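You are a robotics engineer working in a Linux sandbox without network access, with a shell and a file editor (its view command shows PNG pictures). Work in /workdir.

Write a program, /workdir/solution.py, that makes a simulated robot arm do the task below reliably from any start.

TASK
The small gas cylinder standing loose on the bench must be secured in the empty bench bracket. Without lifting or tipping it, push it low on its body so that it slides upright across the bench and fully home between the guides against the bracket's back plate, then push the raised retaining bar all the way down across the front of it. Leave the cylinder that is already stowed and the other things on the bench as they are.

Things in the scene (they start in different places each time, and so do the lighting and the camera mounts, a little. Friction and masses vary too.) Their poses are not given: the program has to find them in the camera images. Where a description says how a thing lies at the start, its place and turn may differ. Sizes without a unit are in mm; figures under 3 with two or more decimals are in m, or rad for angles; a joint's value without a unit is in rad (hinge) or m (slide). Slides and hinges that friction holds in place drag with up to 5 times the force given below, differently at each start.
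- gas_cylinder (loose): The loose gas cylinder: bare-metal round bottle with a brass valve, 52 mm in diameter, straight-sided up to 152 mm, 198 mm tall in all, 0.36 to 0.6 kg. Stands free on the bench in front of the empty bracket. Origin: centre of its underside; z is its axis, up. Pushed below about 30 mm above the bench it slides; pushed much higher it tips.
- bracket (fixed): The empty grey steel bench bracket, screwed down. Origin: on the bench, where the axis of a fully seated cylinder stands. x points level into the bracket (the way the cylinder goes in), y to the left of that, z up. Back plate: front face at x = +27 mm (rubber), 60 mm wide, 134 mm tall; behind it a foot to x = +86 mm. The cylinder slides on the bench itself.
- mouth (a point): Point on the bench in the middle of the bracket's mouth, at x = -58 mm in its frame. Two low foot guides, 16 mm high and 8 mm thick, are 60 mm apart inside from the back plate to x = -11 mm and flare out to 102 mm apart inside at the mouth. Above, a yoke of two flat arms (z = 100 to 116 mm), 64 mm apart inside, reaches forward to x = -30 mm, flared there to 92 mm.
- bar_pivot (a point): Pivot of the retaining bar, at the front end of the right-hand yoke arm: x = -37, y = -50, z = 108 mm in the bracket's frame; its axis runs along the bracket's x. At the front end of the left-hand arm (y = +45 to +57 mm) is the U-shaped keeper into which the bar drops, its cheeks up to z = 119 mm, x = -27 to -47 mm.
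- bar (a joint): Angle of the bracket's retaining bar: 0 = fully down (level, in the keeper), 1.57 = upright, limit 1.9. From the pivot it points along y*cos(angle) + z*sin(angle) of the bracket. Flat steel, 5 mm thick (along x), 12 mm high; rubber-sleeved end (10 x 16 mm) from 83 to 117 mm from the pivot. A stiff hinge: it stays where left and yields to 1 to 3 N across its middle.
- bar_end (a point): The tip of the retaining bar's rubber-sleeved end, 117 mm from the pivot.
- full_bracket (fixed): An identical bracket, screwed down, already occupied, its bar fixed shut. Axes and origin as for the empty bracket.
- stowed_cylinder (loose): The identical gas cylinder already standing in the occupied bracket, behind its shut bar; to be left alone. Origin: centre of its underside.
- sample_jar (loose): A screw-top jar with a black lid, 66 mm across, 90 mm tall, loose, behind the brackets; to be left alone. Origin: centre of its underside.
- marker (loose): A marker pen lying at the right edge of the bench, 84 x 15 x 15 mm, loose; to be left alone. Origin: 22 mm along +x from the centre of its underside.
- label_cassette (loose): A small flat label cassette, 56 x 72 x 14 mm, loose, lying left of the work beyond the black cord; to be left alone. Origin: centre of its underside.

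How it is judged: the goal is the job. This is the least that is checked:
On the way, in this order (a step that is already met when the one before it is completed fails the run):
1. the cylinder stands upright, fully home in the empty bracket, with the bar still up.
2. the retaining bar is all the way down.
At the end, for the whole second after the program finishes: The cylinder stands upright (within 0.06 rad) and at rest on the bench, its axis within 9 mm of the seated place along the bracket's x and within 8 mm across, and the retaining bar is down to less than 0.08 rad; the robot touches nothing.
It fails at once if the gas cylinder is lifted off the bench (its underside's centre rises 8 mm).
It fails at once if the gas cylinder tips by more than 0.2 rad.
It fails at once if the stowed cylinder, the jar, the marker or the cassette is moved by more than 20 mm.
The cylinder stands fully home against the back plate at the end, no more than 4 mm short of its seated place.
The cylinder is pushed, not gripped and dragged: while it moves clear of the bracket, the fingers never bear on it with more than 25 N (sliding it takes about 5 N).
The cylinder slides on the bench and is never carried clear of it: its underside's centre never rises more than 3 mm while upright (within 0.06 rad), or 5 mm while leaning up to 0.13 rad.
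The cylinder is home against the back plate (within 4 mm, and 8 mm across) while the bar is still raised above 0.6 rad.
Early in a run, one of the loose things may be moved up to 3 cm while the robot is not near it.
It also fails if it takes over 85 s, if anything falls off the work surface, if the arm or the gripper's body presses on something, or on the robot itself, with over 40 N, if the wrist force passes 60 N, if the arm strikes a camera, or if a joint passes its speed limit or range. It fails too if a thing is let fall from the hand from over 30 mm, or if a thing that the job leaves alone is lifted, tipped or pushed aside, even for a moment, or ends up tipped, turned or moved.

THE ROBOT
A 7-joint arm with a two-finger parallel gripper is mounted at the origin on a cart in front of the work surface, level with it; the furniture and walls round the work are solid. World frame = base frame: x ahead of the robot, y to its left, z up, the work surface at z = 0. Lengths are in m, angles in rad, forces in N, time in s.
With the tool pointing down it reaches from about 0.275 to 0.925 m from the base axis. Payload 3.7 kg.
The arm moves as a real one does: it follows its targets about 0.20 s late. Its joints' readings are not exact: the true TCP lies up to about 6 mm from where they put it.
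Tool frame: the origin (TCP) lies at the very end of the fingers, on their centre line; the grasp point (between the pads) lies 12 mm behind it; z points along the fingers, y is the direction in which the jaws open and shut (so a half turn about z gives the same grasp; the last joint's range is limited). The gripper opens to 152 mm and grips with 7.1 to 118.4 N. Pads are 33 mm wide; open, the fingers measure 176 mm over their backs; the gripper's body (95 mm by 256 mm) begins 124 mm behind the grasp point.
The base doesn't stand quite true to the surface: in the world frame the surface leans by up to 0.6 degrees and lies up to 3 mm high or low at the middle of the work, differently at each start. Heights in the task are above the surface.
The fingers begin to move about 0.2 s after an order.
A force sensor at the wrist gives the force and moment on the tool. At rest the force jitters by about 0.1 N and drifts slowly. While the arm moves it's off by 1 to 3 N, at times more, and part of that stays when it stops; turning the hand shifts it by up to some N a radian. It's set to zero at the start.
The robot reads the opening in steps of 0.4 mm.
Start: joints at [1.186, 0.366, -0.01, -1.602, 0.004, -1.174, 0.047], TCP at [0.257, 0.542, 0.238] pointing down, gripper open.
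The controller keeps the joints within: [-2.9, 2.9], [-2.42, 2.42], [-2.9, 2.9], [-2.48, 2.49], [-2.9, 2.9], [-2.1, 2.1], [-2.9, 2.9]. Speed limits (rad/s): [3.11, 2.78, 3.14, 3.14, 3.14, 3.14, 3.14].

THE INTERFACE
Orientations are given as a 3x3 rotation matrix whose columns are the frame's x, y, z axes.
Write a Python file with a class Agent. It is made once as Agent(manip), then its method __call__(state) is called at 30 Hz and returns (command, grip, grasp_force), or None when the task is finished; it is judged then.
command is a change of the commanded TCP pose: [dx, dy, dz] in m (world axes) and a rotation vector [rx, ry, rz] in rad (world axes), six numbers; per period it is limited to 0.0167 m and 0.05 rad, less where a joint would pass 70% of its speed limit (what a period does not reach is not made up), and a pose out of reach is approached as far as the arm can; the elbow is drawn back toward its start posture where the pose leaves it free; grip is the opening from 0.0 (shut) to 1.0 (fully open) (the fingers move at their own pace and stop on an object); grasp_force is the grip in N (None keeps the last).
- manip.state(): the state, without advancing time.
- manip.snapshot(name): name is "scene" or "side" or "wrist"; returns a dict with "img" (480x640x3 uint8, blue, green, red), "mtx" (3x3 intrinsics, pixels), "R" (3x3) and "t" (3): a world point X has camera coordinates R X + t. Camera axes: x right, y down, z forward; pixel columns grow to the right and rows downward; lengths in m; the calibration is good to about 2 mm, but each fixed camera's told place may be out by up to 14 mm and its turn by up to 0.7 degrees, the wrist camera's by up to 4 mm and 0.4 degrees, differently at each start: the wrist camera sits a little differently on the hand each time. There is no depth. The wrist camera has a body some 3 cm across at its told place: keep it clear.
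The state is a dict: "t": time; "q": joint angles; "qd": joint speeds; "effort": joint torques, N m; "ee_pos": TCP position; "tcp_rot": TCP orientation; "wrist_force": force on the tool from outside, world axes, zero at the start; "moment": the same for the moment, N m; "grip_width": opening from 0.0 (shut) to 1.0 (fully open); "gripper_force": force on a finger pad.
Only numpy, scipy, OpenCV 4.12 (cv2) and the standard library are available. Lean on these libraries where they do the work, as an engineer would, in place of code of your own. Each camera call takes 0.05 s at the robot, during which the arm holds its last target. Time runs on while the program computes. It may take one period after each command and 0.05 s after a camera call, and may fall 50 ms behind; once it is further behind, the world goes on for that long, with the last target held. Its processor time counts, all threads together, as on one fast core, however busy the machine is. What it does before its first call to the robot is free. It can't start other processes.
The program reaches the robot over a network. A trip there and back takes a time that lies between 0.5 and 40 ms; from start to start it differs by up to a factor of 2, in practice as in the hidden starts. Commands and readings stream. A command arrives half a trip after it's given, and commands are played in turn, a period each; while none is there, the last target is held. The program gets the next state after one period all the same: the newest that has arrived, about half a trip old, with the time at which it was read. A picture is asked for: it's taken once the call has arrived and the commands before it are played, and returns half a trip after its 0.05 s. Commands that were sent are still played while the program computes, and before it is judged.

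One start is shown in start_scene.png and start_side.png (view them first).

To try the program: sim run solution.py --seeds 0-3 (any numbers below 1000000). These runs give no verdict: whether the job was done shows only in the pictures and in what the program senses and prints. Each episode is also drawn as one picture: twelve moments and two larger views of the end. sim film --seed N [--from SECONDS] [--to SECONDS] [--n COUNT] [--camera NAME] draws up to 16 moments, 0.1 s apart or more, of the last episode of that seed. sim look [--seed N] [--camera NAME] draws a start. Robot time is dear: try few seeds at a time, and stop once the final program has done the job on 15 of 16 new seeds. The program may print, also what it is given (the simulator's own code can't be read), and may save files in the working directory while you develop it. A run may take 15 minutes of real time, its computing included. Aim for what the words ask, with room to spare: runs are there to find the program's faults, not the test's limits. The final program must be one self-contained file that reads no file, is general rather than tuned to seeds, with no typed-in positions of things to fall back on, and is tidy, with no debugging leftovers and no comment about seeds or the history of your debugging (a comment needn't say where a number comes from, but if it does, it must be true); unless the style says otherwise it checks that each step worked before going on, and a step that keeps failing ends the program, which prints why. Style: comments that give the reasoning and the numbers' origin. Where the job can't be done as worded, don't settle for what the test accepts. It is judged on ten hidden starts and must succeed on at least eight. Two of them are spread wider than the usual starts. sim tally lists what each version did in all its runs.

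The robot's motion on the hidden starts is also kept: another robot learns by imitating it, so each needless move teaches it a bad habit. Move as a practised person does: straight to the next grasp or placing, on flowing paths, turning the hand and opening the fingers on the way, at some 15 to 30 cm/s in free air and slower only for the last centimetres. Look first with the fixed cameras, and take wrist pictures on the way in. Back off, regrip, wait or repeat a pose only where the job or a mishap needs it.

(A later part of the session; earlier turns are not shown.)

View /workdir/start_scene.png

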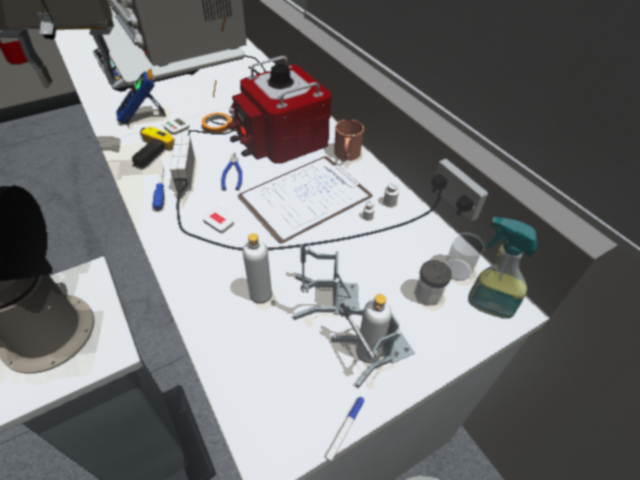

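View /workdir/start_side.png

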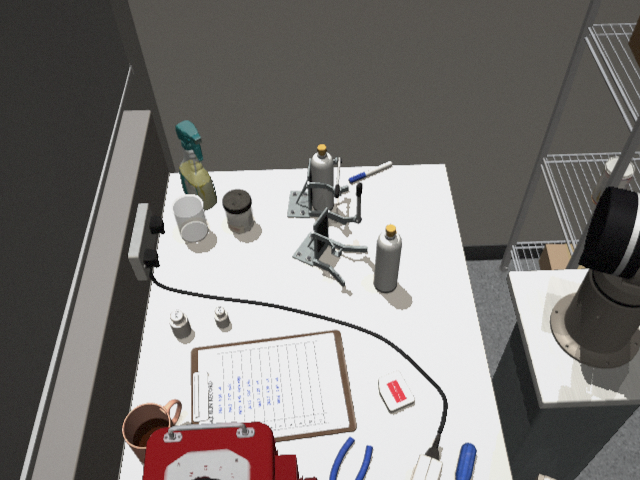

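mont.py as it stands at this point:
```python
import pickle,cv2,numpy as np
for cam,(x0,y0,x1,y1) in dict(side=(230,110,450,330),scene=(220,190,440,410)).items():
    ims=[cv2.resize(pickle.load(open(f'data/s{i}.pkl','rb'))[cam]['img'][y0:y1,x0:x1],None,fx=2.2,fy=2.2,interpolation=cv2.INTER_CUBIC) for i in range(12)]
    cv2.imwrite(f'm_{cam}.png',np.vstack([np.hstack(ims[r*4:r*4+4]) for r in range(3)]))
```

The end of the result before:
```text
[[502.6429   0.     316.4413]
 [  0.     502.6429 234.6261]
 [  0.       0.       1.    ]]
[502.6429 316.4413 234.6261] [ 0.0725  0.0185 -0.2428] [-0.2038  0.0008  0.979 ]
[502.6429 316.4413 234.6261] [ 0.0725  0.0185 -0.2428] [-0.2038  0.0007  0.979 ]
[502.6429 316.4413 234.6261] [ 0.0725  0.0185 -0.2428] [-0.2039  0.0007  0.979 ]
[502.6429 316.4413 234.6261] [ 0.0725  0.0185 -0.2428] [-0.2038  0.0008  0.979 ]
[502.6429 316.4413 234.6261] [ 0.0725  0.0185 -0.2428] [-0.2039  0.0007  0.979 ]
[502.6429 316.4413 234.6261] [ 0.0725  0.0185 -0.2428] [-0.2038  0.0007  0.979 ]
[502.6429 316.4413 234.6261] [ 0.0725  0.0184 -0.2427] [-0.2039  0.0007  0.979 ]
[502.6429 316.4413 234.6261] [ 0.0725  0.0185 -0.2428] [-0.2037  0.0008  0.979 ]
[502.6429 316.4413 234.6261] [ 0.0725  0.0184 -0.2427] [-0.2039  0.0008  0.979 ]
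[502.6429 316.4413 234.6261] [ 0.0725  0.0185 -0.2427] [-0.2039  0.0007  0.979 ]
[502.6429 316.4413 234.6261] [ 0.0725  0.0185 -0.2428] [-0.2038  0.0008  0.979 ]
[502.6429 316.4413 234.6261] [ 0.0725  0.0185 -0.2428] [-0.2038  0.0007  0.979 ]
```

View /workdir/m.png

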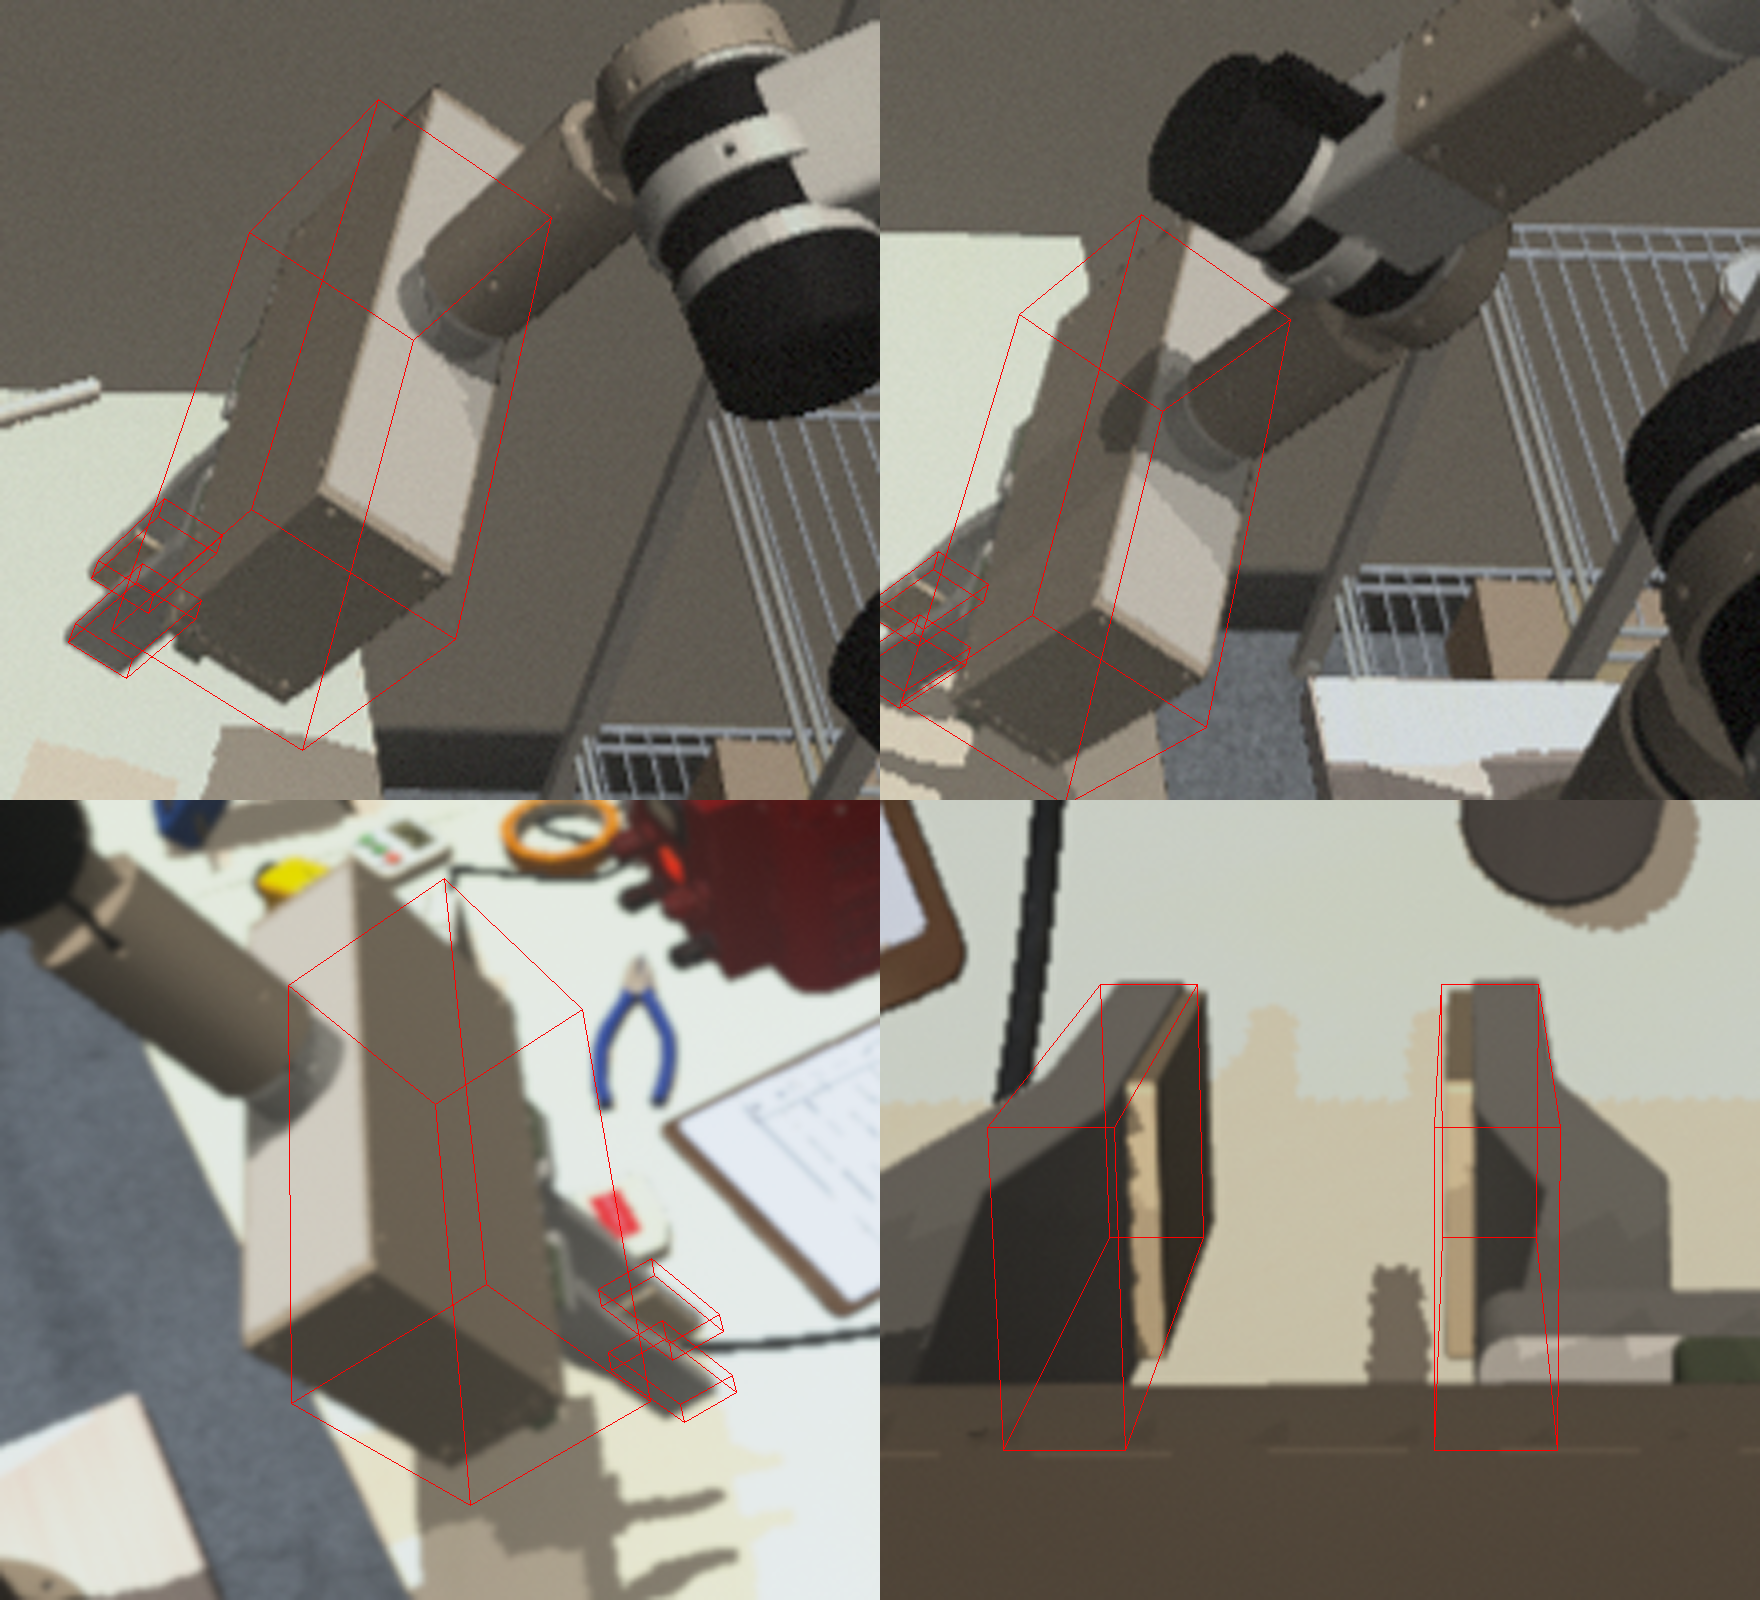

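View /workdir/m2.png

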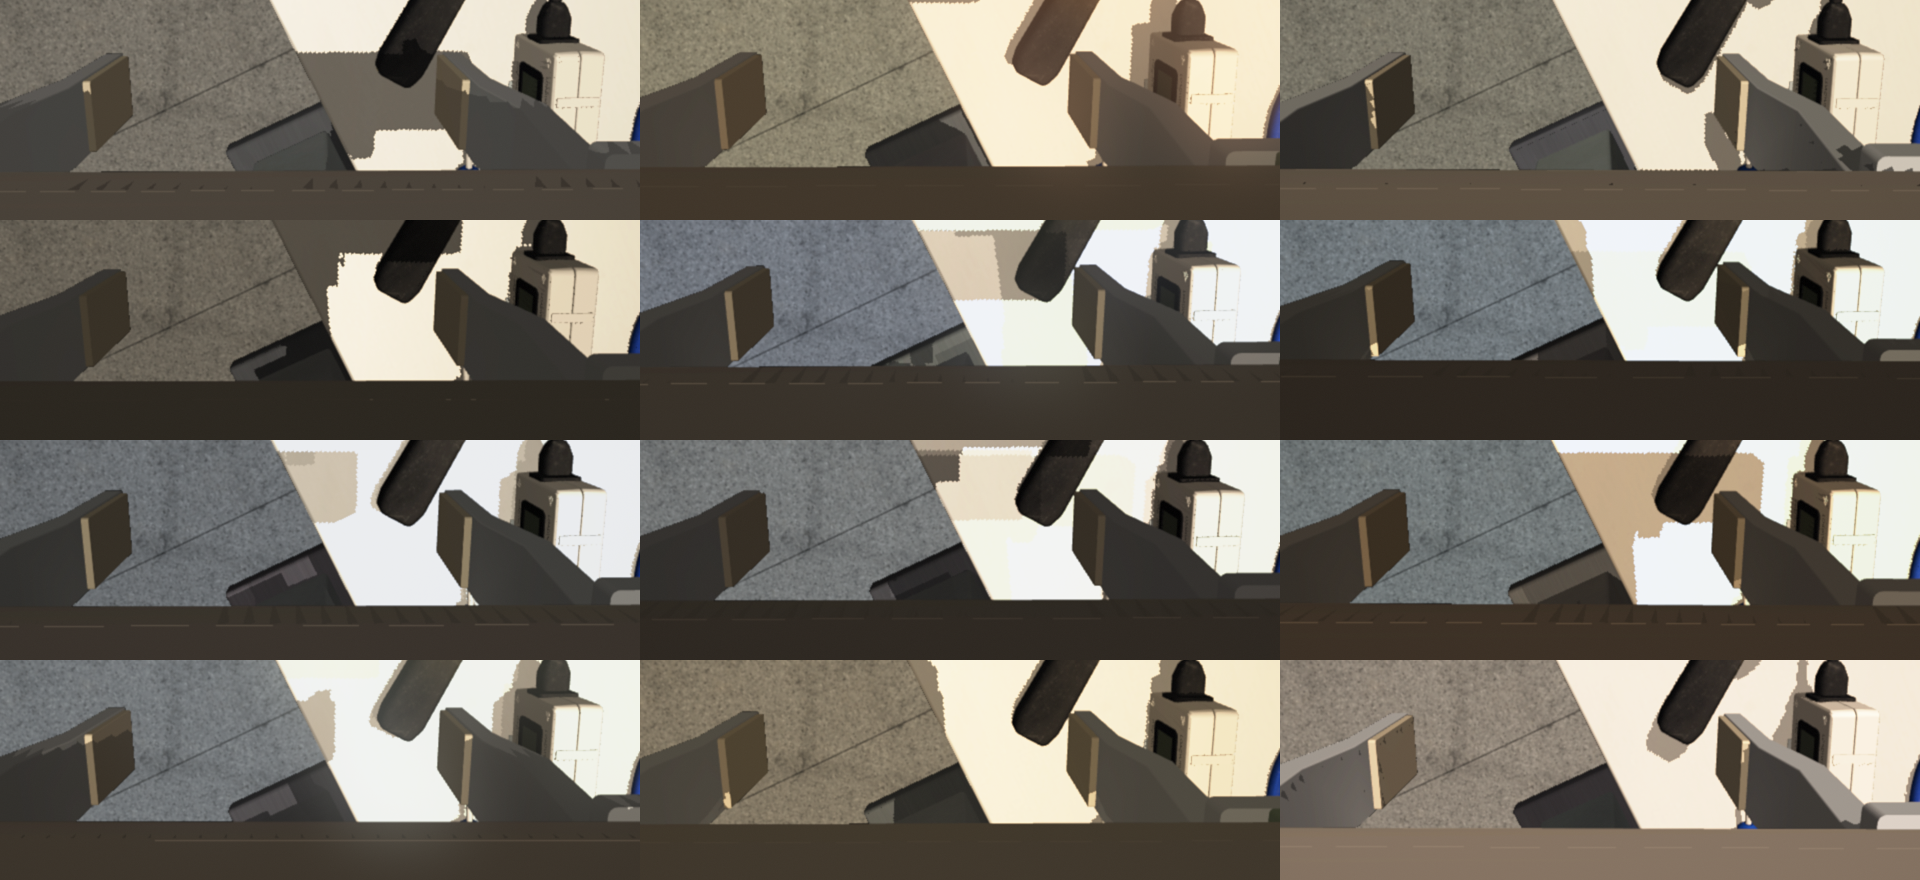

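```bash
cd /workdir; cat > k3.py <<'E'
import pickle,cv2,numpy as np
from scipy.optimize import least_squares
np.set_printoptions(precision=3,suppress=True,linewidth=200)
log,pics=pickle.load(open('data/p2.pkl','rb'))
def proj(c,X):
    p=(X@c['R'].T+c['t'])@c['mtx'].T;return p[:,:2]/p[:,2:]
# corner idx: x(front0/back1), y(right0/left1), z(top0/low1)
obs=[(1,'side',(370,90),(0,0),{(0,0,0):(435,86),(0,1,0):(322,490),(1,1,0):(453,574),(1,1,1):(285,703),(0,1,1):(180,632)}),
(3,'side',(400,130),(880,0),{(0,0,0):(1190,220),(0,1,0):(1096,603),(1,1,0):(1208,675),(1,1,1):(1056,766),(0,1,1):(952,700)}),
(2,'scene',(70,110),(0,800),{(0,1,0):(352,865),(1,1,0):(250,932),(0,0,0):(372,1268),(1,0,0):(245,1345),(1,0,1):(452,1468),(0,0,1):(560,1392)})]
def f(p):
    r=[]
    for k,n,o,o2,cs in obs:
        s=pics[k]['st'];c=pics[k][n]
        for (i,j,l),uv in cs.items():
            X=np.array([[p[i],p[2]*(1-2*j),p[3+l]]])/1e3
            u=proj(c,X@s['tcp_rot'].T+s['ee_pos'])[0]+(p[5:7] if n=='side' else p[7:9])
            r+=list(u-((np.array(uv)-o2+.5)/4-.5+o))
    return np.r_[r,(p[5:9]-[0,0,-3,-2])/2]
s=least_squares(f,[40,-40,128,-240,-150,0,0,0,0]);print(s.x,s.fun)
for s,c in log[::6]:print(round(s['t'],2),s['q'],s['ee_pos'])
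E
python3 k3.py
```

```text
[  27.475  -31.697  124.31  -262.618 -155.687   -3.018   -0.315   -4.744   -0.2  ] [ 1.08   0.924  1.014  0.678  0.456  0.455  0.827 -0.338 -2.93  -1.376  1.163 -1.889  0.423  0.845 -0.297  0.723 -0.613 -0.028 -0.368  0.084 -0.475  0.394  0.158  0.868  0.352 -0.4    1.205 -0.394
 -1.067 -1.694  0.263  0.777 -1.509 -0.157 -0.872  0.9  ]
0.0 [ 1.186  0.367 -0.01  -1.603  0.004 -1.174  0.047] [0.257 0.542 0.238]
0.18 [ 1.186  0.367 -0.01  -1.603  0.004 -1.174  0.047] [0.257 0.542 0.238]
0.38 [ 1.186  0.357 -0.016 -1.617  0.004 -1.165  0.056] [0.258 0.536 0.238]
0.58 [ 1.186  0.322 -0.045 -1.667  0.004 -1.137  0.083] [0.266 0.512 0.24 ]
0.78 [ 1.186  0.272 -0.085 -1.737  0.002 -1.099  0.125] [0.276 0.478 0.242]
0.98 [ 1.18   0.211 -0.134 -1.818 -0.012 -1.055  0.18 ] [0.291 0.432 0.244]
1.18 [ 1.166  0.144 -0.189 -1.901 -0.035 -1.011  0.244] [0.309 0.379 0.247]
1.38 [ 1.143  0.075 -0.244 -1.978 -0.069 -0.971  0.313] [0.329 0.322 0.25 ]
1.58 [ 1.104  0.011 -0.296 -2.044 -0.109 -0.937  0.377] [0.349 0.264 0.252]
1.78 [ 1.048 -0.041 -0.344 -2.093 -0.15  -0.906  0.428] [0.369 0.205 0.254]
1.98 [ 0.982 -0.079 -0.385 -2.126 -0.181 -0.879  0.46 ] [0.387 0.153 0.256]
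2.18 [ 0.914 -0.102 -0.417 -2.143 -0.199 -0.854  0.473] [0.401 0.109 0.258]
2.38 [ 0.851 -0.112 -0.437 -2.151 -0.205 -0.834  0.473] [0.412 0.075 0.26 ]
2.58 [ 0.8   -0.114 -0.44  -2.153 -0.205 -0.82   0.466] [0.418 0.055 0.26 ]
2.78 [ 0.766 -0.115 -0.427 -2.155 -0.205 -0.816  0.458] [0.42  0.047 0.261]
2.98 [ 0.74  -0.117 -0.402 -2.158 -0.202 -0.815  0.451] [0.421 0.049 0.261]
3.42 [ 0.701 -0.12  -0.369 -2.161 -0.193 -0.815  0.442] [0.42  0.05  0.261]
3.62 [ 0.688 -0.123 -0.362 -2.166 -0.193 -0.81   0.441] [0.42  0.048 0.26 ]
3.83 [ 0.651 -0.137 -0.357 -2.187 -0.214 -0.788  0.462] [0.421 0.03  0.259]
4.03 [ 0.598 -0.155 -0.357 -2.218 -0.255 -0.749  0.495] [0.424 0.001 0.257]
4.22 [ 0.54  -0.168 -0.373 -2.25  -0.3   -0.699  0.531] [ 0.427 -0.037  0.255]
4.42 [ 0.487 -0.172 -0.392 -2.274 -0.337 -0.65   0.56 ] [ 0.429 -0.071  0.253]
4.62 [ 0.449 -0.172 -0.404 -2.288 -0.36  -0.615  0.576] [ 0.43  -0.093  0.251]
4.83 [ 0.434 -0.172 -0.405 -2.293 -0.365 -0.604  0.579] [ 0.43  -0.1    0.251]
5.03 [ 0.426 -0.172 -0.404 -2.294 -0.365 -0.603  0.579] [ 0.429 -0.102  0.251]
5.47 [ 0.414 -0.172 -0.39  -2.295 -0.365 -0.602  0.573] [ 0.431 -0.101  0.251]
5.67 [ 0.409 -0.172 -0.388 -2.305 -0.363 -0.585  0.573] [ 0.43  -0.1    0.248]
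5.87 [ 0.394 -0.153 -0.388 -2.353 -0.382 -0.51   0.595] [ 0.427 -0.099  0.229]
6.07 [ 0.382 -0.107 -0.401 -2.429 -0.45  -0.377  0.657] [ 0.424 -0.101  0.198]
6.27 [ 0.61  -0.009 -0.646 -2.471 -0.511 -0.237  0.74 ] [ 0.417 -0.103  0.165]
6.47 [ 0.778  0.113 -0.828 -2.477 -0.284 -0.125  0.546] [ 0.41  -0.105  0.142]
6.67 [ 0.79   0.146 -0.849 -2.477 -0.163 -0.093  0.432] [ 0.411 -0.107  0.137]
6.87 [ 0.796  0.15  -0.858 -2.477 -0.13  -0.089  0.402] [ 0.409 -0.108  0.137]
7.31 [ 0.806  0.155 -0.866 -2.476 -0.108 -0.089  0.381] [ 0.409 -0.108  0.136]
7.51 [ 0.791  0.16  -0.856 -2.474 -0.054 -0.082  0.321] [ 0.41  -0.108  0.135]
7.71 [ 0.665  0.178 -0.757 -2.474  0.193 -0.052  0.049] [ 0.41  -0.107  0.122]
7.91 [ 0.462  0.184 -0.602 -2.474  0.55  -0.03  -0.358] [ 0.408 -0.108  0.105]
8.11 [ 0.266  0.184 -0.467 -2.474  0.918 -0.026 -0.794] [ 0.404 -0.11   0.09 ]
8.31 [ 0.128  0.183 -0.404 -2.474  1.278 -0.043 -1.223] [ 0.401 -0.112  0.082]
8.51 [ 0.081  0.183 -0.397 -2.474  1.443 -0.058 -1.418] [ 0.401 -0.113  0.081]
8.71 [ 0.073  0.183 -0.393 -2.474  1.471 -0.065 -1.452] [ 0.403 -0.11   0.081]
9.15 [ 0.066  0.181 -0.389 -2.477  1.476 -0.069 -1.458] [ 0.401 -0.109  0.081]
9.35 [ 0.077  0.18  -0.404 -2.478  1.497 -0.076 -1.48 ] [ 0.401 -0.107  0.082]
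9.55 [ 0.184  0.189 -0.526 -2.478  1.574 -0.108 -1.552] [ 0.394 -0.104  0.084]
9.75 [ 0.402  0.248 -0.763 -2.478  1.665 -0.189 -1.615] [ 0.38  -0.095  0.082]
9.95 [ 0.656  0.451 -1.109 -2.478  1.723 -0.431 -1.627] [ 0.364 -0.088  0.077]
10.15 [ 0.758  0.587 -1.273 -2.478  1.725 -0.568 -1.598] [ 0.359 -0.092  0.081]
10.35 [ 0.78   0.594 -1.298 -2.479  1.718 -0.586 -1.583] [ 0.358 -0.089  0.085]
10.55 [ 0.785  0.598 -1.303 -2.479  1.714 -0.588 -1.58 ] [ 0.357 -0.089  0.085]
```

```bash
cd /workdir; cat > vis.py <<'E'
import itertools
import cv2
import numpy as np
from scipy.optimize import approx_fprime
from scipy.spatial.transform import Rotation as Rot

MM = 1e-3


# ---------------------------------------------------------------- shapes
def box(xs, ys, zs):
    return np.array(list(itertools.product(xs, ys, zs)), float) * MM


def wall(a, b, thick, zs, side):
    """Upright strip whose inner face runs from a to b, on the left (+1) or right (-1)."""
    a, b = np.array(a, float), np.array(b, float)
    out = np.array([b[1] - a[1], a[0] - b[0]]) * thick / np.linalg.norm(b - a)
    return np.array([[x, y * side, z] for x, y in (a, b, a + out, b + out) for z in zs]) * MM


def lathe(*rings):
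    turn = np.linspace(0, 2 * np.pi, 36, endpoint=False)
    return np.array([[r * np.cos(t), r * np.sin(t), z] for r, z in rings for t in turn]) * MM


FRAME = [box((29, 35), (-30, 30), (0, 134)), box((33, 86), (-42, 42), (0, 4)),
         box((-47, -27), (45, 57), (98, 119)), box((-43, -29), (-58, -42), (100, 116))]
for _side in (1, -1):
    FRAME += [wall((33, 30), (-11, 30), 8, (0, 16), _side), wall((-11, 30), (-58, 51), 8, (0, 16), _side),
              wall((33, 32), (-10, 32), 4, (100, 116), _side), wall((-10, 32), (-30, 46), 4, (100, 116), _side)]
BAR = [box((-2.5, 2.5), (0, 83), (-6, 6)), box((-5, 5), (83, 117), (-8, 8))]
PIVOT = np.array([-37, -50, 108]) * MM
BOTTLE = lathe((26, 1), (26, 152))
BOTTLE_TOP = [lathe((26, 152), (23, 163), (12, 173)), lathe((11, 170), (11, 198))]
VALVE_Z = 0.190

SEAT, YAW, BAR_ANGLE, SLOPE, CYL, STOWED, STOWED_YAW = slice(0, 3), 3, 4, slice(5, 7), slice(7, 9), slice(9, 11), 11
MOUNT = {"wrist": slice(12, 18), "side": slice(18, 24), "scene": slice(24, 30)}


def rot(vec):
    return cv2.Rodrigues(np.array(vec, float))[0]


def bench_z(x, xy):
    return x[2] + (np.asarray(xy)[..., :2] - x[:2]) @ x[SLOPE]


def on_bench(x, xy, yaw):
    return rot([x[6], -x[5], 0]) @ rot([0, 0, yaw]), np.array([*xy, bench_z(x, xy)])


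def hinged(frame, angle):
    R, p = frame
    return R @ rot([angle, 0, 0]), p + R @ PIVOT


class View:
    def __init__(self, name, shot, gap=None):
        self.name, self.img, self.K = name, shot["img"], shot["mtx"]
        self.R, self.t = shot["R"], shot["t"]
        self.grey = cv2.cvtColor(self.img, cv2.COLOR_BGR2GRAY).astype(np.float32)
        self.gap = gap

    def pose(self, x):
        d = x[MOUNT[self.name]]
        turn = rot(d[3:])
        return turn @ self.R, turn @ self.t + d[:3]

    def project(self, x, pts):
        R, t = self.pose(x)
        p = pts @ (self.K @ R).T + self.K @ t
        return p[..., :2] / np.maximum(p[..., 2:], 0.01)

    def onto_plane(self, x, uv, z):
        R, t = self.pose(x)
        eye, ray = -R.T @ t, R.T @ np.linalg.solve(self.K, [*uv, 1])
        return (eye + ray * (z - eye[2]) / ray[2])[:2]

    def frames(self, x):
        empty, full = on_bench(x, x[:2], x[YAW]), on_bench(x, x[STOWED], x[STOWED_YAW])
        return {"bracket": empty, "bar": hinged(empty, x[BAR_ANGLE]), "cylinder": on_bench(x, x[CYL], 0),
                "full": full, "shut_bar": hinged(full, 0)}


PARTS = ([("bracket", p, True) for p in FRAME] + [("bar", p, True) for p in BAR]
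         + [("full", p, True) for p in FRAME + [BOTTLE]] + [("shut_bar", p, True) for p in BAR]
         + [("cylinder", BOTTLE, True)] + [(b, p, False) for b in ("cylinder", "full") for p in BOTTLE_TOP])


def sample(img, uv):
    uv = uv.astype(np.float32)
    return cv2.remap(img, uv, None, cv2.INTER_LINEAR, borderMode=cv2.BORDER_REPLICATE)


def outline(view, x, parts, spacing):
    frames = view.frames(x)
    mask = np.zeros(view.grey.shape, np.uint8)
    found = {}
    for body, verts, traced in parts:
        R, p = frames[body]
        uv = view.project(x, verts @ R.T + p)
        hull = cv2.convexHull(uv.astype(np.float32), returnPoints=False).ravel()
        cv2.fillConvexPoly(mask, np.round(uv[hull] * 16).astype(np.int32), 1, shift=4)
        if traced:
            hull = np.r_[hull, hull[0]]
            edge = np.diff(uv[hull], axis=0)
            length = np.linalg.norm(edge, axis=1) + 1e-9
            run = np.r_[0, np.cumsum(length)]
            s = np.arange(spacing / 2, run[-1], spacing)
            i = np.searchsorted(run, s) - 1
            f = ((s - run[i]) / length[i])[:, None]
            pts = verts[hull[i]] * (1 - f) + verts[hull[i + 1]] * f
            found.setdefault(body, []).append(np.c_[pts, edge[i, ::-1] * [1, -1] / length[i, None]])
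    out = {}
    for body, rows in found.items():
        rows = np.vstack(rows)
        R, p = frames[body]
        beside = np.round(view.project(x, rows[:, :3] @ R.T + p) + 2.5 * rows[:, 3:]).astype(int)
        ok = np.all((beside > 5) & (beside < np.array(mask.shape[::-1]) - 6), axis=1)
        ok[ok] = mask[beside[ok, 1], beside[ok, 0]] == 0
        if ok.any():
            out[body] = rows[ok, :3], rows[ok, 3:]
    return out


def contrast(view, blur):
    soft = cv2.GaussianBlur(np.log(view.grey + 20), (0, 0), blur)
    g = np.dstack([cv2.Sobel(soft, -1, 1, 0), cv2.Sobel(soft, -1, 0, 1)]) / 8
    return g / (np.linalg.norm(g, axis=2, keepdims=True) + 0.1 / blur)


def match(view, field, x, body, parts, shifts, spacing=5):
    got = outline(view, x, parts, spacing).get(body)
    if got is None:
        return np.zeros(len(shifts))
    pts, normals = got
    R, p = view.frames(x)[body]
    Rc, tc = view.pose(x)
    M = view.K @ Rc
    a = ((pts @ R.T + p) @ M.T + view.K @ tc).astype(np.float32)
    b = (shifts @ M[:, :2].T).astype(np.float32)
    u, v, w = (b[:, k, None] + a[:, k] for k in range(3))
    g = cv2.remap(field, u / w, v / w, cv2.INTER_LINEAR)
    return g.reshape(len(shifts), -1) @ normals.astype(np.float32).ravel() / len(pts)


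def grid(xs, ys):
    return np.stack(np.meshgrid(xs, ys), -1).reshape(-1, 2)


def only(*bodies):
    return [p for p in PARTS if p[0] in bodies]


def valves(view, x):
    img = view.img.astype(np.float32)
    lit = img[view.grey > np.percentile(view.grey, 85)]
    white = np.median(lit, axis=0)
    hsv = cv2.cvtColor(np.clip(img * (white.min() / white), 0, 255).astype(np.uint8), cv2.COLOR_BGR2HSV)
    _, _, stats, centres = cv2.connectedComponentsWithStats(cv2.inRange(hsv, (10, 100, 70), (35, 255, 255)))
    return [view.onto_plane(x, c, VALVE_Z) for c, s in zip(centres[1:], stats[1:]) if 15 < s[4] < 400]


def survey(views):
    x = np.zeros(30)
    x[BAR_ANGLE] = np.pi / 2
    fields = [contrast(v, 1.5) for v in views]
    near = grid(*[np.arange(-6, 7, 2) * MM] * 2)
    pairs = []
    for a, b in itertools.product(*(valves(v, x) for v in views)):
        if np.linalg.norm(a - b) < 0.07 and np.linalg.norm(a) < 0.925:
            scores = []
            for v, f, xy in zip(views, fields, (a, b)):
                x[CYL] = xy
                scores.append(match(v, f, x, "cylinder", only("cylinder"), near).max())
            pairs.append((min(scores), a, b))
    pairs.sort(key=lambda p: -p[0])
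    print('pairs', [(round(float(p[0]), 2), p[1].round(2)) for p in pairs])
    first = pairs[0]
    second = next(p for p in pairs if min(np.linalg.norm(p[k] - first[k]) for k in (1, 2)) > 0.05)
    spots = [(p[1] + p[2]) / 2 for p in (first, second)]
    skew = np.mean([(p[1] - p[2]) / 2 for p in (first, second)], axis=0)
    for v, sign in zip(views, (1, -1)):
        x[MOUNT[v.name]][:3] = v.R[:, :2] @ skew * sign

    yaws = np.arange(-1.2, 1.0, 0.1)
    best = []
    for spot, yaw in itertools.product(spots, yaws):
        x[STOWED], x[STOWED_YAW] = spot, yaw
        best.append(sum(match(v, f, x, "full", only("full"), near).max() for v, f in zip(views, fields)))
    print('stowed', np.reshape(best, (2, -1)).max(1))
    k, j = divmod(int(np.argmax(best)), len(yaws))
    x[STOWED], x[STOWED_YAW], x[CYL] = spots[k], yaws[j], spots[1 - k]

    ahead = grid(np.arange(-90, 91, 5) * MM, np.arange(-90, 91, 5) * MM)
    best = []
    for yaw in yaws:
        turn = rot([0, 0, yaw])[:2, :2]
        x[:2], x[YAW] = x[CYL] + turn @ [0.17, 0], yaw
        shifts = ahead @ turn.T
        score = sum(match(v, f, x, "bracket", only("bracket", "bar"), shifts) for v, f in zip(views, fields))
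        score[np.linalg.norm(x[:2] + shifts - x[STOWED], axis=1) < 0.09] = -1
        best.append((score.max(), yaw, *(x[:2] + shifts[score.argmax()])))
    print('empty', np.round([b[0] for b in best], 2))
    _, x[YAW], x[0], x[1] = max(best)
    return x


def edges(view, x, reach, parts):
    out = {}
    steps = np.arange(-reach - 1, reach + 1.01, 0.5)
    frames = view.frames(x)
    for body, (pts, normals) in outline(view, x, parts, 4).items():
        R, p = frames[body]
        uv = view.project(x, pts @ R.T + p)
        line = sample(view.grey, uv[:, None] + normals[:, None] * steps[:, None])
        rise = line[:, 2:] - line[:, :-2]
        at = steps[1:-1]
        merit = rise / (line[:, 2:] + line[:, :-2] + 40) * np.exp(-0.5 * (at / reach) ** 2)
        peak = (rise[:, 1:-1] >= rise[:, :-2]) & (rise[:, 1:-1] > rise[:, 2:]) & (rise[:, 1:-1] > 6)
        i = np.argmax(merit[:, 1:-1] * peak, axis=1) + 1
        ok = peak.any(axis=1)
        a, b, c = (rise[np.arange(len(i)), i + k][ok] for k in (-1, 0, 1))
        offset = at[i[ok]] + 0.25 * (a - c) / (a - 2 * b + c)
        out[body] = pts[ok], normals[ok], (uv[ok] * normals[ok]).sum(1) + offset, len(pts)
    return out


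def misfit(x, view, seen):
    frames = view.frames(x)
    world = np.vstack([e[0] @ frames[b][0].T + frames[b][1] for b, e in seen.items()])
    normals, marks = (np.concatenate([e[k] for e in seen.values()]) for k in (1, 2))
    return (view.project(x, world) * normals).sum(1) - marks


def refine(views, x, mean, cov, reaches, parts=PARTS):
    prior = np.linalg.inv(cov)
    for reach in reaches:
        H, g = prior.copy(), prior @ (x - mean)
        for v in views:
            seen = edges(v, x, reach, parts)
            r = misfit(x, v, seen)
            J = approx_fprime(x, misfit, 1e-6, v, seen)
            w = 1 / (1 + (r / (0.4 * reach)) ** 2) / 1.5 ** 2
            H += J.T @ (J * w[:, None])
            g += J.T @ (w * r)
        x = x - np.linalg.solve(H, g)
    return x, np.linalg.inv(H)

SIG0 = np.r_[.02, .02, .003, .15, .3, .005, .005, .02, .02, .02, .02, .15, [.002] * 3, [.004] * 3, ([.008] * 3 + [.007] * 3) * 2]
E
cat > t1.py <<'E'
from vis import *
import pickle,time,sys
np.set_printoptions(precision=3,suppress=True,linewidth=200)
def draw(v,x,c,half,S,parts=PARTS):
    x0,y0=int(c[0]-half),int(c[1]-half)
    im=cv2.warpAffine(v.img,np.array([[S,0,-x0*S],[0,S,-y0*S]],float),(int(2*half*S),)*2,flags=cv2.INTER_CUBIC)
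    fr=v.frames(x)
    for b,(p,n) in outline(v,x,parts,2).items():
        for u in v.project(x,p@fr[b][0].T+fr[b][1]):
            cv2.circle(im,tuple(((u-(x0,y0))*S).round().astype(int).tolist()),1,(0,0,255) if b in('bracket','bar') else (0,200,0),-1)
    return im
if __name__=='__main__':
  ims=[]
  for i in range(12):
    d=pickle.load(open(f'data/s{i}.pkl','rb'));t=time.process_time()
    V=[View(n,d[n]) for n in('side','scene')]
    x=survey(V);t1=time.process_time()
    m=x.copy();m[12:]=0
    x1,C=refine(V,x,m,np.diag(SIG0**2),[4,4,4,3,3,2,2])
    T=rot([0,0,-x1[3]])[:2,:2]
    print('==',i,x[:4],x1[:5],'cyl',T@(x1[CYL]-x1[:2]),'stow',T@(x1[STOWED]-x1[:2]),x1[11].round(2),round(t1-t,2),round(time.process_time()-t1,2))
    ims+=[draw(v,x1,v.project(x1,x1[:3]+[-.04,0,.08]),80,2.5) for v in V]
  cv2.imwrite('m.png',np.vstack([np.hstack(ims[r*4:r*4+4]) for r in range(6)]))
E
OMP_NUM_THREADS=1 python3 t1.py
```

View /workdir/m.png

```text
pairs [(0.49, array([ 0.46, -0.09])), (0.21, array([ 0.47, -0.28]))]
stowed [0.337 0.84 ]
empty [0.24 0.25 0.28 0.36 0.49 0.66 0.87 0.9  0.65 0.51 0.42 0.36 0.3  0.25 0.23 0.28 0.27 0.22 0.16 0.21 0.16 0.15]
== 0 [ 0.6  -0.19  0.   -0.5 ] [ 0.602 -0.199 -0.001 -0.535  1.577] cyl [-0.173  0.016] stow [-0.065 -0.148] -0.22 0.28 0.1
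pairs [(0.53, array([ 0.46, -0.29])), (0.3, array([ 0.61, -0.17]))]
stowed [0.315 1.028]
empty [0.17 0.16 0.19 0.25 0.29 0.35 0.39 0.45 0.71 0.98 0.96 0.67 0.41 0.32 0.31 0.3  0.24 0.29 0.27 0.18 0.16 0.13]
== 1 [ 0.6   -0.316  0.    -0.3  ] [ 0.602 -0.316 -0.001 -0.27   1.643] cyl [-0.142 -0.016] stow [-0.031  0.147] -0.42 0.27 0.1
pairs [(0.6, array([ 0.49, -0.12])), (0.07, array([ 0.61, -0.35]))]
stowed [0.309 0.824]
empty [0.18 0.24 0.29 0.34 0.47 0.71 0.96 1.08 0.84 0.54 0.42 0.32 0.3  0.26 0.26 0.23 0.27 0.25 0.23 0.21 0.18 0.16]
== 2 [ 0.609 -0.195  0.    -0.5  ] [ 0.607 -0.203 -0.    -0.508  1.305] cyl [-0.147 -0.005] stow [ 0.069 -0.148] -0.34 0.32 0.1
pairs [(0.65, array([ 0.45, -0.28])), (0.22, array([ 0.61, -0.17]))]
stowed [0.35  1.118]
empty [0.17 0.27 0.26 0.27 0.29 0.38 0.54 0.86 1.16 1.1  0.87 0.6  0.36 0.28 0.24 0.19 0.2  0.22 0.24 0.25 0.18 0.16]
== 3 [ 0.582 -0.344  0.    -0.4  ] [ 0.585 -0.34  -0.001 -0.379  1.565] cyl [-0.152  0.015] stow [-0.05   0.178] -0.3 0.25 0.08
pairs [(0.56, array([ 0.54, -0.18])), (0.17, array([ 0.55, -0.38]))]
stowed [0.262 0.791]
empty [0.24 0.3  0.37 0.38 0.45 0.64 0.95 1.   0.77 0.56 0.48 0.39 0.28 0.28 0.26 0.25 0.25 0.23 0.16 0.15 0.15 0.14]
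== 4 [ 0.639 -0.272  0.    -0.5  ] [ 0.638 -0.275 -0.    -0.528  1.639] cyl [-0.142  0.031] stow [-0.024 -0.141] -0.38 0.27 0.11
pairs [(0.66, array([ 0.4 , -0.22])), (0.22, array([ 0.56, -0.15])), (0.07, array([0.75, 0.11])), (0.04, array([0.8 , 0.14])), (-0.01, array([0.58, 0.27]))]
stowed [0.332 1.064]
empty [0.34 0.32 0.32 0.35 0.42 0.54 0.81 1.11 1.01 0.7  0.41 0.39 0.3  0.28 0.23 0.21 0.24 0.18 0.15 0.13 0.13 0.13]
== 5 [ 0.505 -0.311  0.    -0.5  ] [ 0.507 -0.314 -0.001 -0.458  1.262] cyl [-0.136  0.025] stow [-0.021  0.166] -0.51 0.29 0.1
pairs [(0.58, array([ 0.49, -0.18])), (0.05, array([ 0.51, -0.39])), (0.0, array([0.54, 0.26])), (0.0, array([0.55, 0.28]))]
stowed [0.316 0.911]
empty [0.25 0.25 0.25 0.26 0.35 0.5  0.8  1.06 1.11 0.81 0.56 0.46 0.34 0.28 0.24 0.24 0.25 0.2  0.23 0.18 0.15 0.16]
== 6 [ 0.609 -0.249  0.    -0.4  ] [ 0.608 -0.254  0.    -0.434  1.498] cyl [-0.136  0.022] stow [-0.028 -0.159] -0.38 0.28 0.09
pairs [(0.63, array([ 0.42, -0.22])), (0.24, array([ 0.66, -0.18]))]
stowed [0.308 1.075]
empty [0.2  0.31 0.28 0.3  0.4  0.58 0.86 1.03 0.91 0.69 0.46 0.41 0.29 0.22 0.2  0.2  0.17 0.15 0.1  0.1  0.13 0.14]
== 7 [ 0.555 -0.288  0.    -0.5  ] [ 0.556 -0.289 -0.001 -0.484  1.514] cyl [-0.158 -0.001] stow [0.035 0.141] -0.37 0.23 0.08
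pairs [(0.54, array([ 0.46, -0.21])), (0.12, array([ 0.51, -0.38]))]
stowed [0.264 0.905]
empty [0.17 0.22 0.29 0.33 0.37 0.4  0.5  0.7  0.93 1.03 0.83 0.63 0.42 0.35 0.31 0.25 0.18 0.18 0.19 0.14 0.12 0.14]
== 8 [ 0.619 -0.262  0.    -0.3  ] [ 0.621 -0.259 -0.    -0.319  1.489] cyl [-0.166  0.019] stow [-0.067 -0.131] -0.57 0.2 0.08
pairs [(0.55, array([ 0.48, -0.21])), (0.24, array([ 0.61, -0.14]))]
stowed [0.324 1.024]
empty [0.16 0.18 0.24 0.19 0.22 0.3  0.43 0.52 0.71 0.8  0.71 0.54 0.32 0.32 0.26 0.21 0.17 0.19 0.18 0.18 0.18 0.18]
== 9 [ 0.596 -0.282  0.    -0.3  ] [ 0.599 -0.296 -0.002 -0.31   1.269] cyl [-0.142  0.032] stow [-0.041  0.137] -0.36 0.2 0.08
pairs [(0.5, array([ 0.45, -0.15])), (0.05, array([ 0.56, -0.38]))]
stowed [0.234 0.762]
empty [0.22 0.22 0.24 0.23 0.35 0.5  0.76 0.88 0.74 0.46 0.4  0.35 0.3  0.27 0.24 0.19 0.18 0.17 0.15 0.14 0.15 0.14]
== 10 [ 0.564 -0.233  0.    -0.5  ] [ 0.566 -0.239 -0.    -0.499  1.544] cyl [-0.145  0.022] stow [ 0.067 -0.13 ] -0.29 0.2 0.08
pairs [(0.4, array([ 0.42, -0.19])), (-0.05, array([ 0.53, -0.39]))]
stowed [0.27  0.757]
empty [0.25 0.26 0.27 0.36 0.44 0.55 0.77 0.84 0.7  0.52 0.36 0.31 0.27 0.25 0.2  0.16 0.16 0.15 0.17 0.13 0.15 0.14]
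== 11 [ 0.554 -0.253  0.    -0.5  ] [ 0.55  -0.251 -0.    -0.526  1.342] cyl [-0.163 -0.024] stow [ 0.036 -0.14 ] -0.62 0.21 0.08
```

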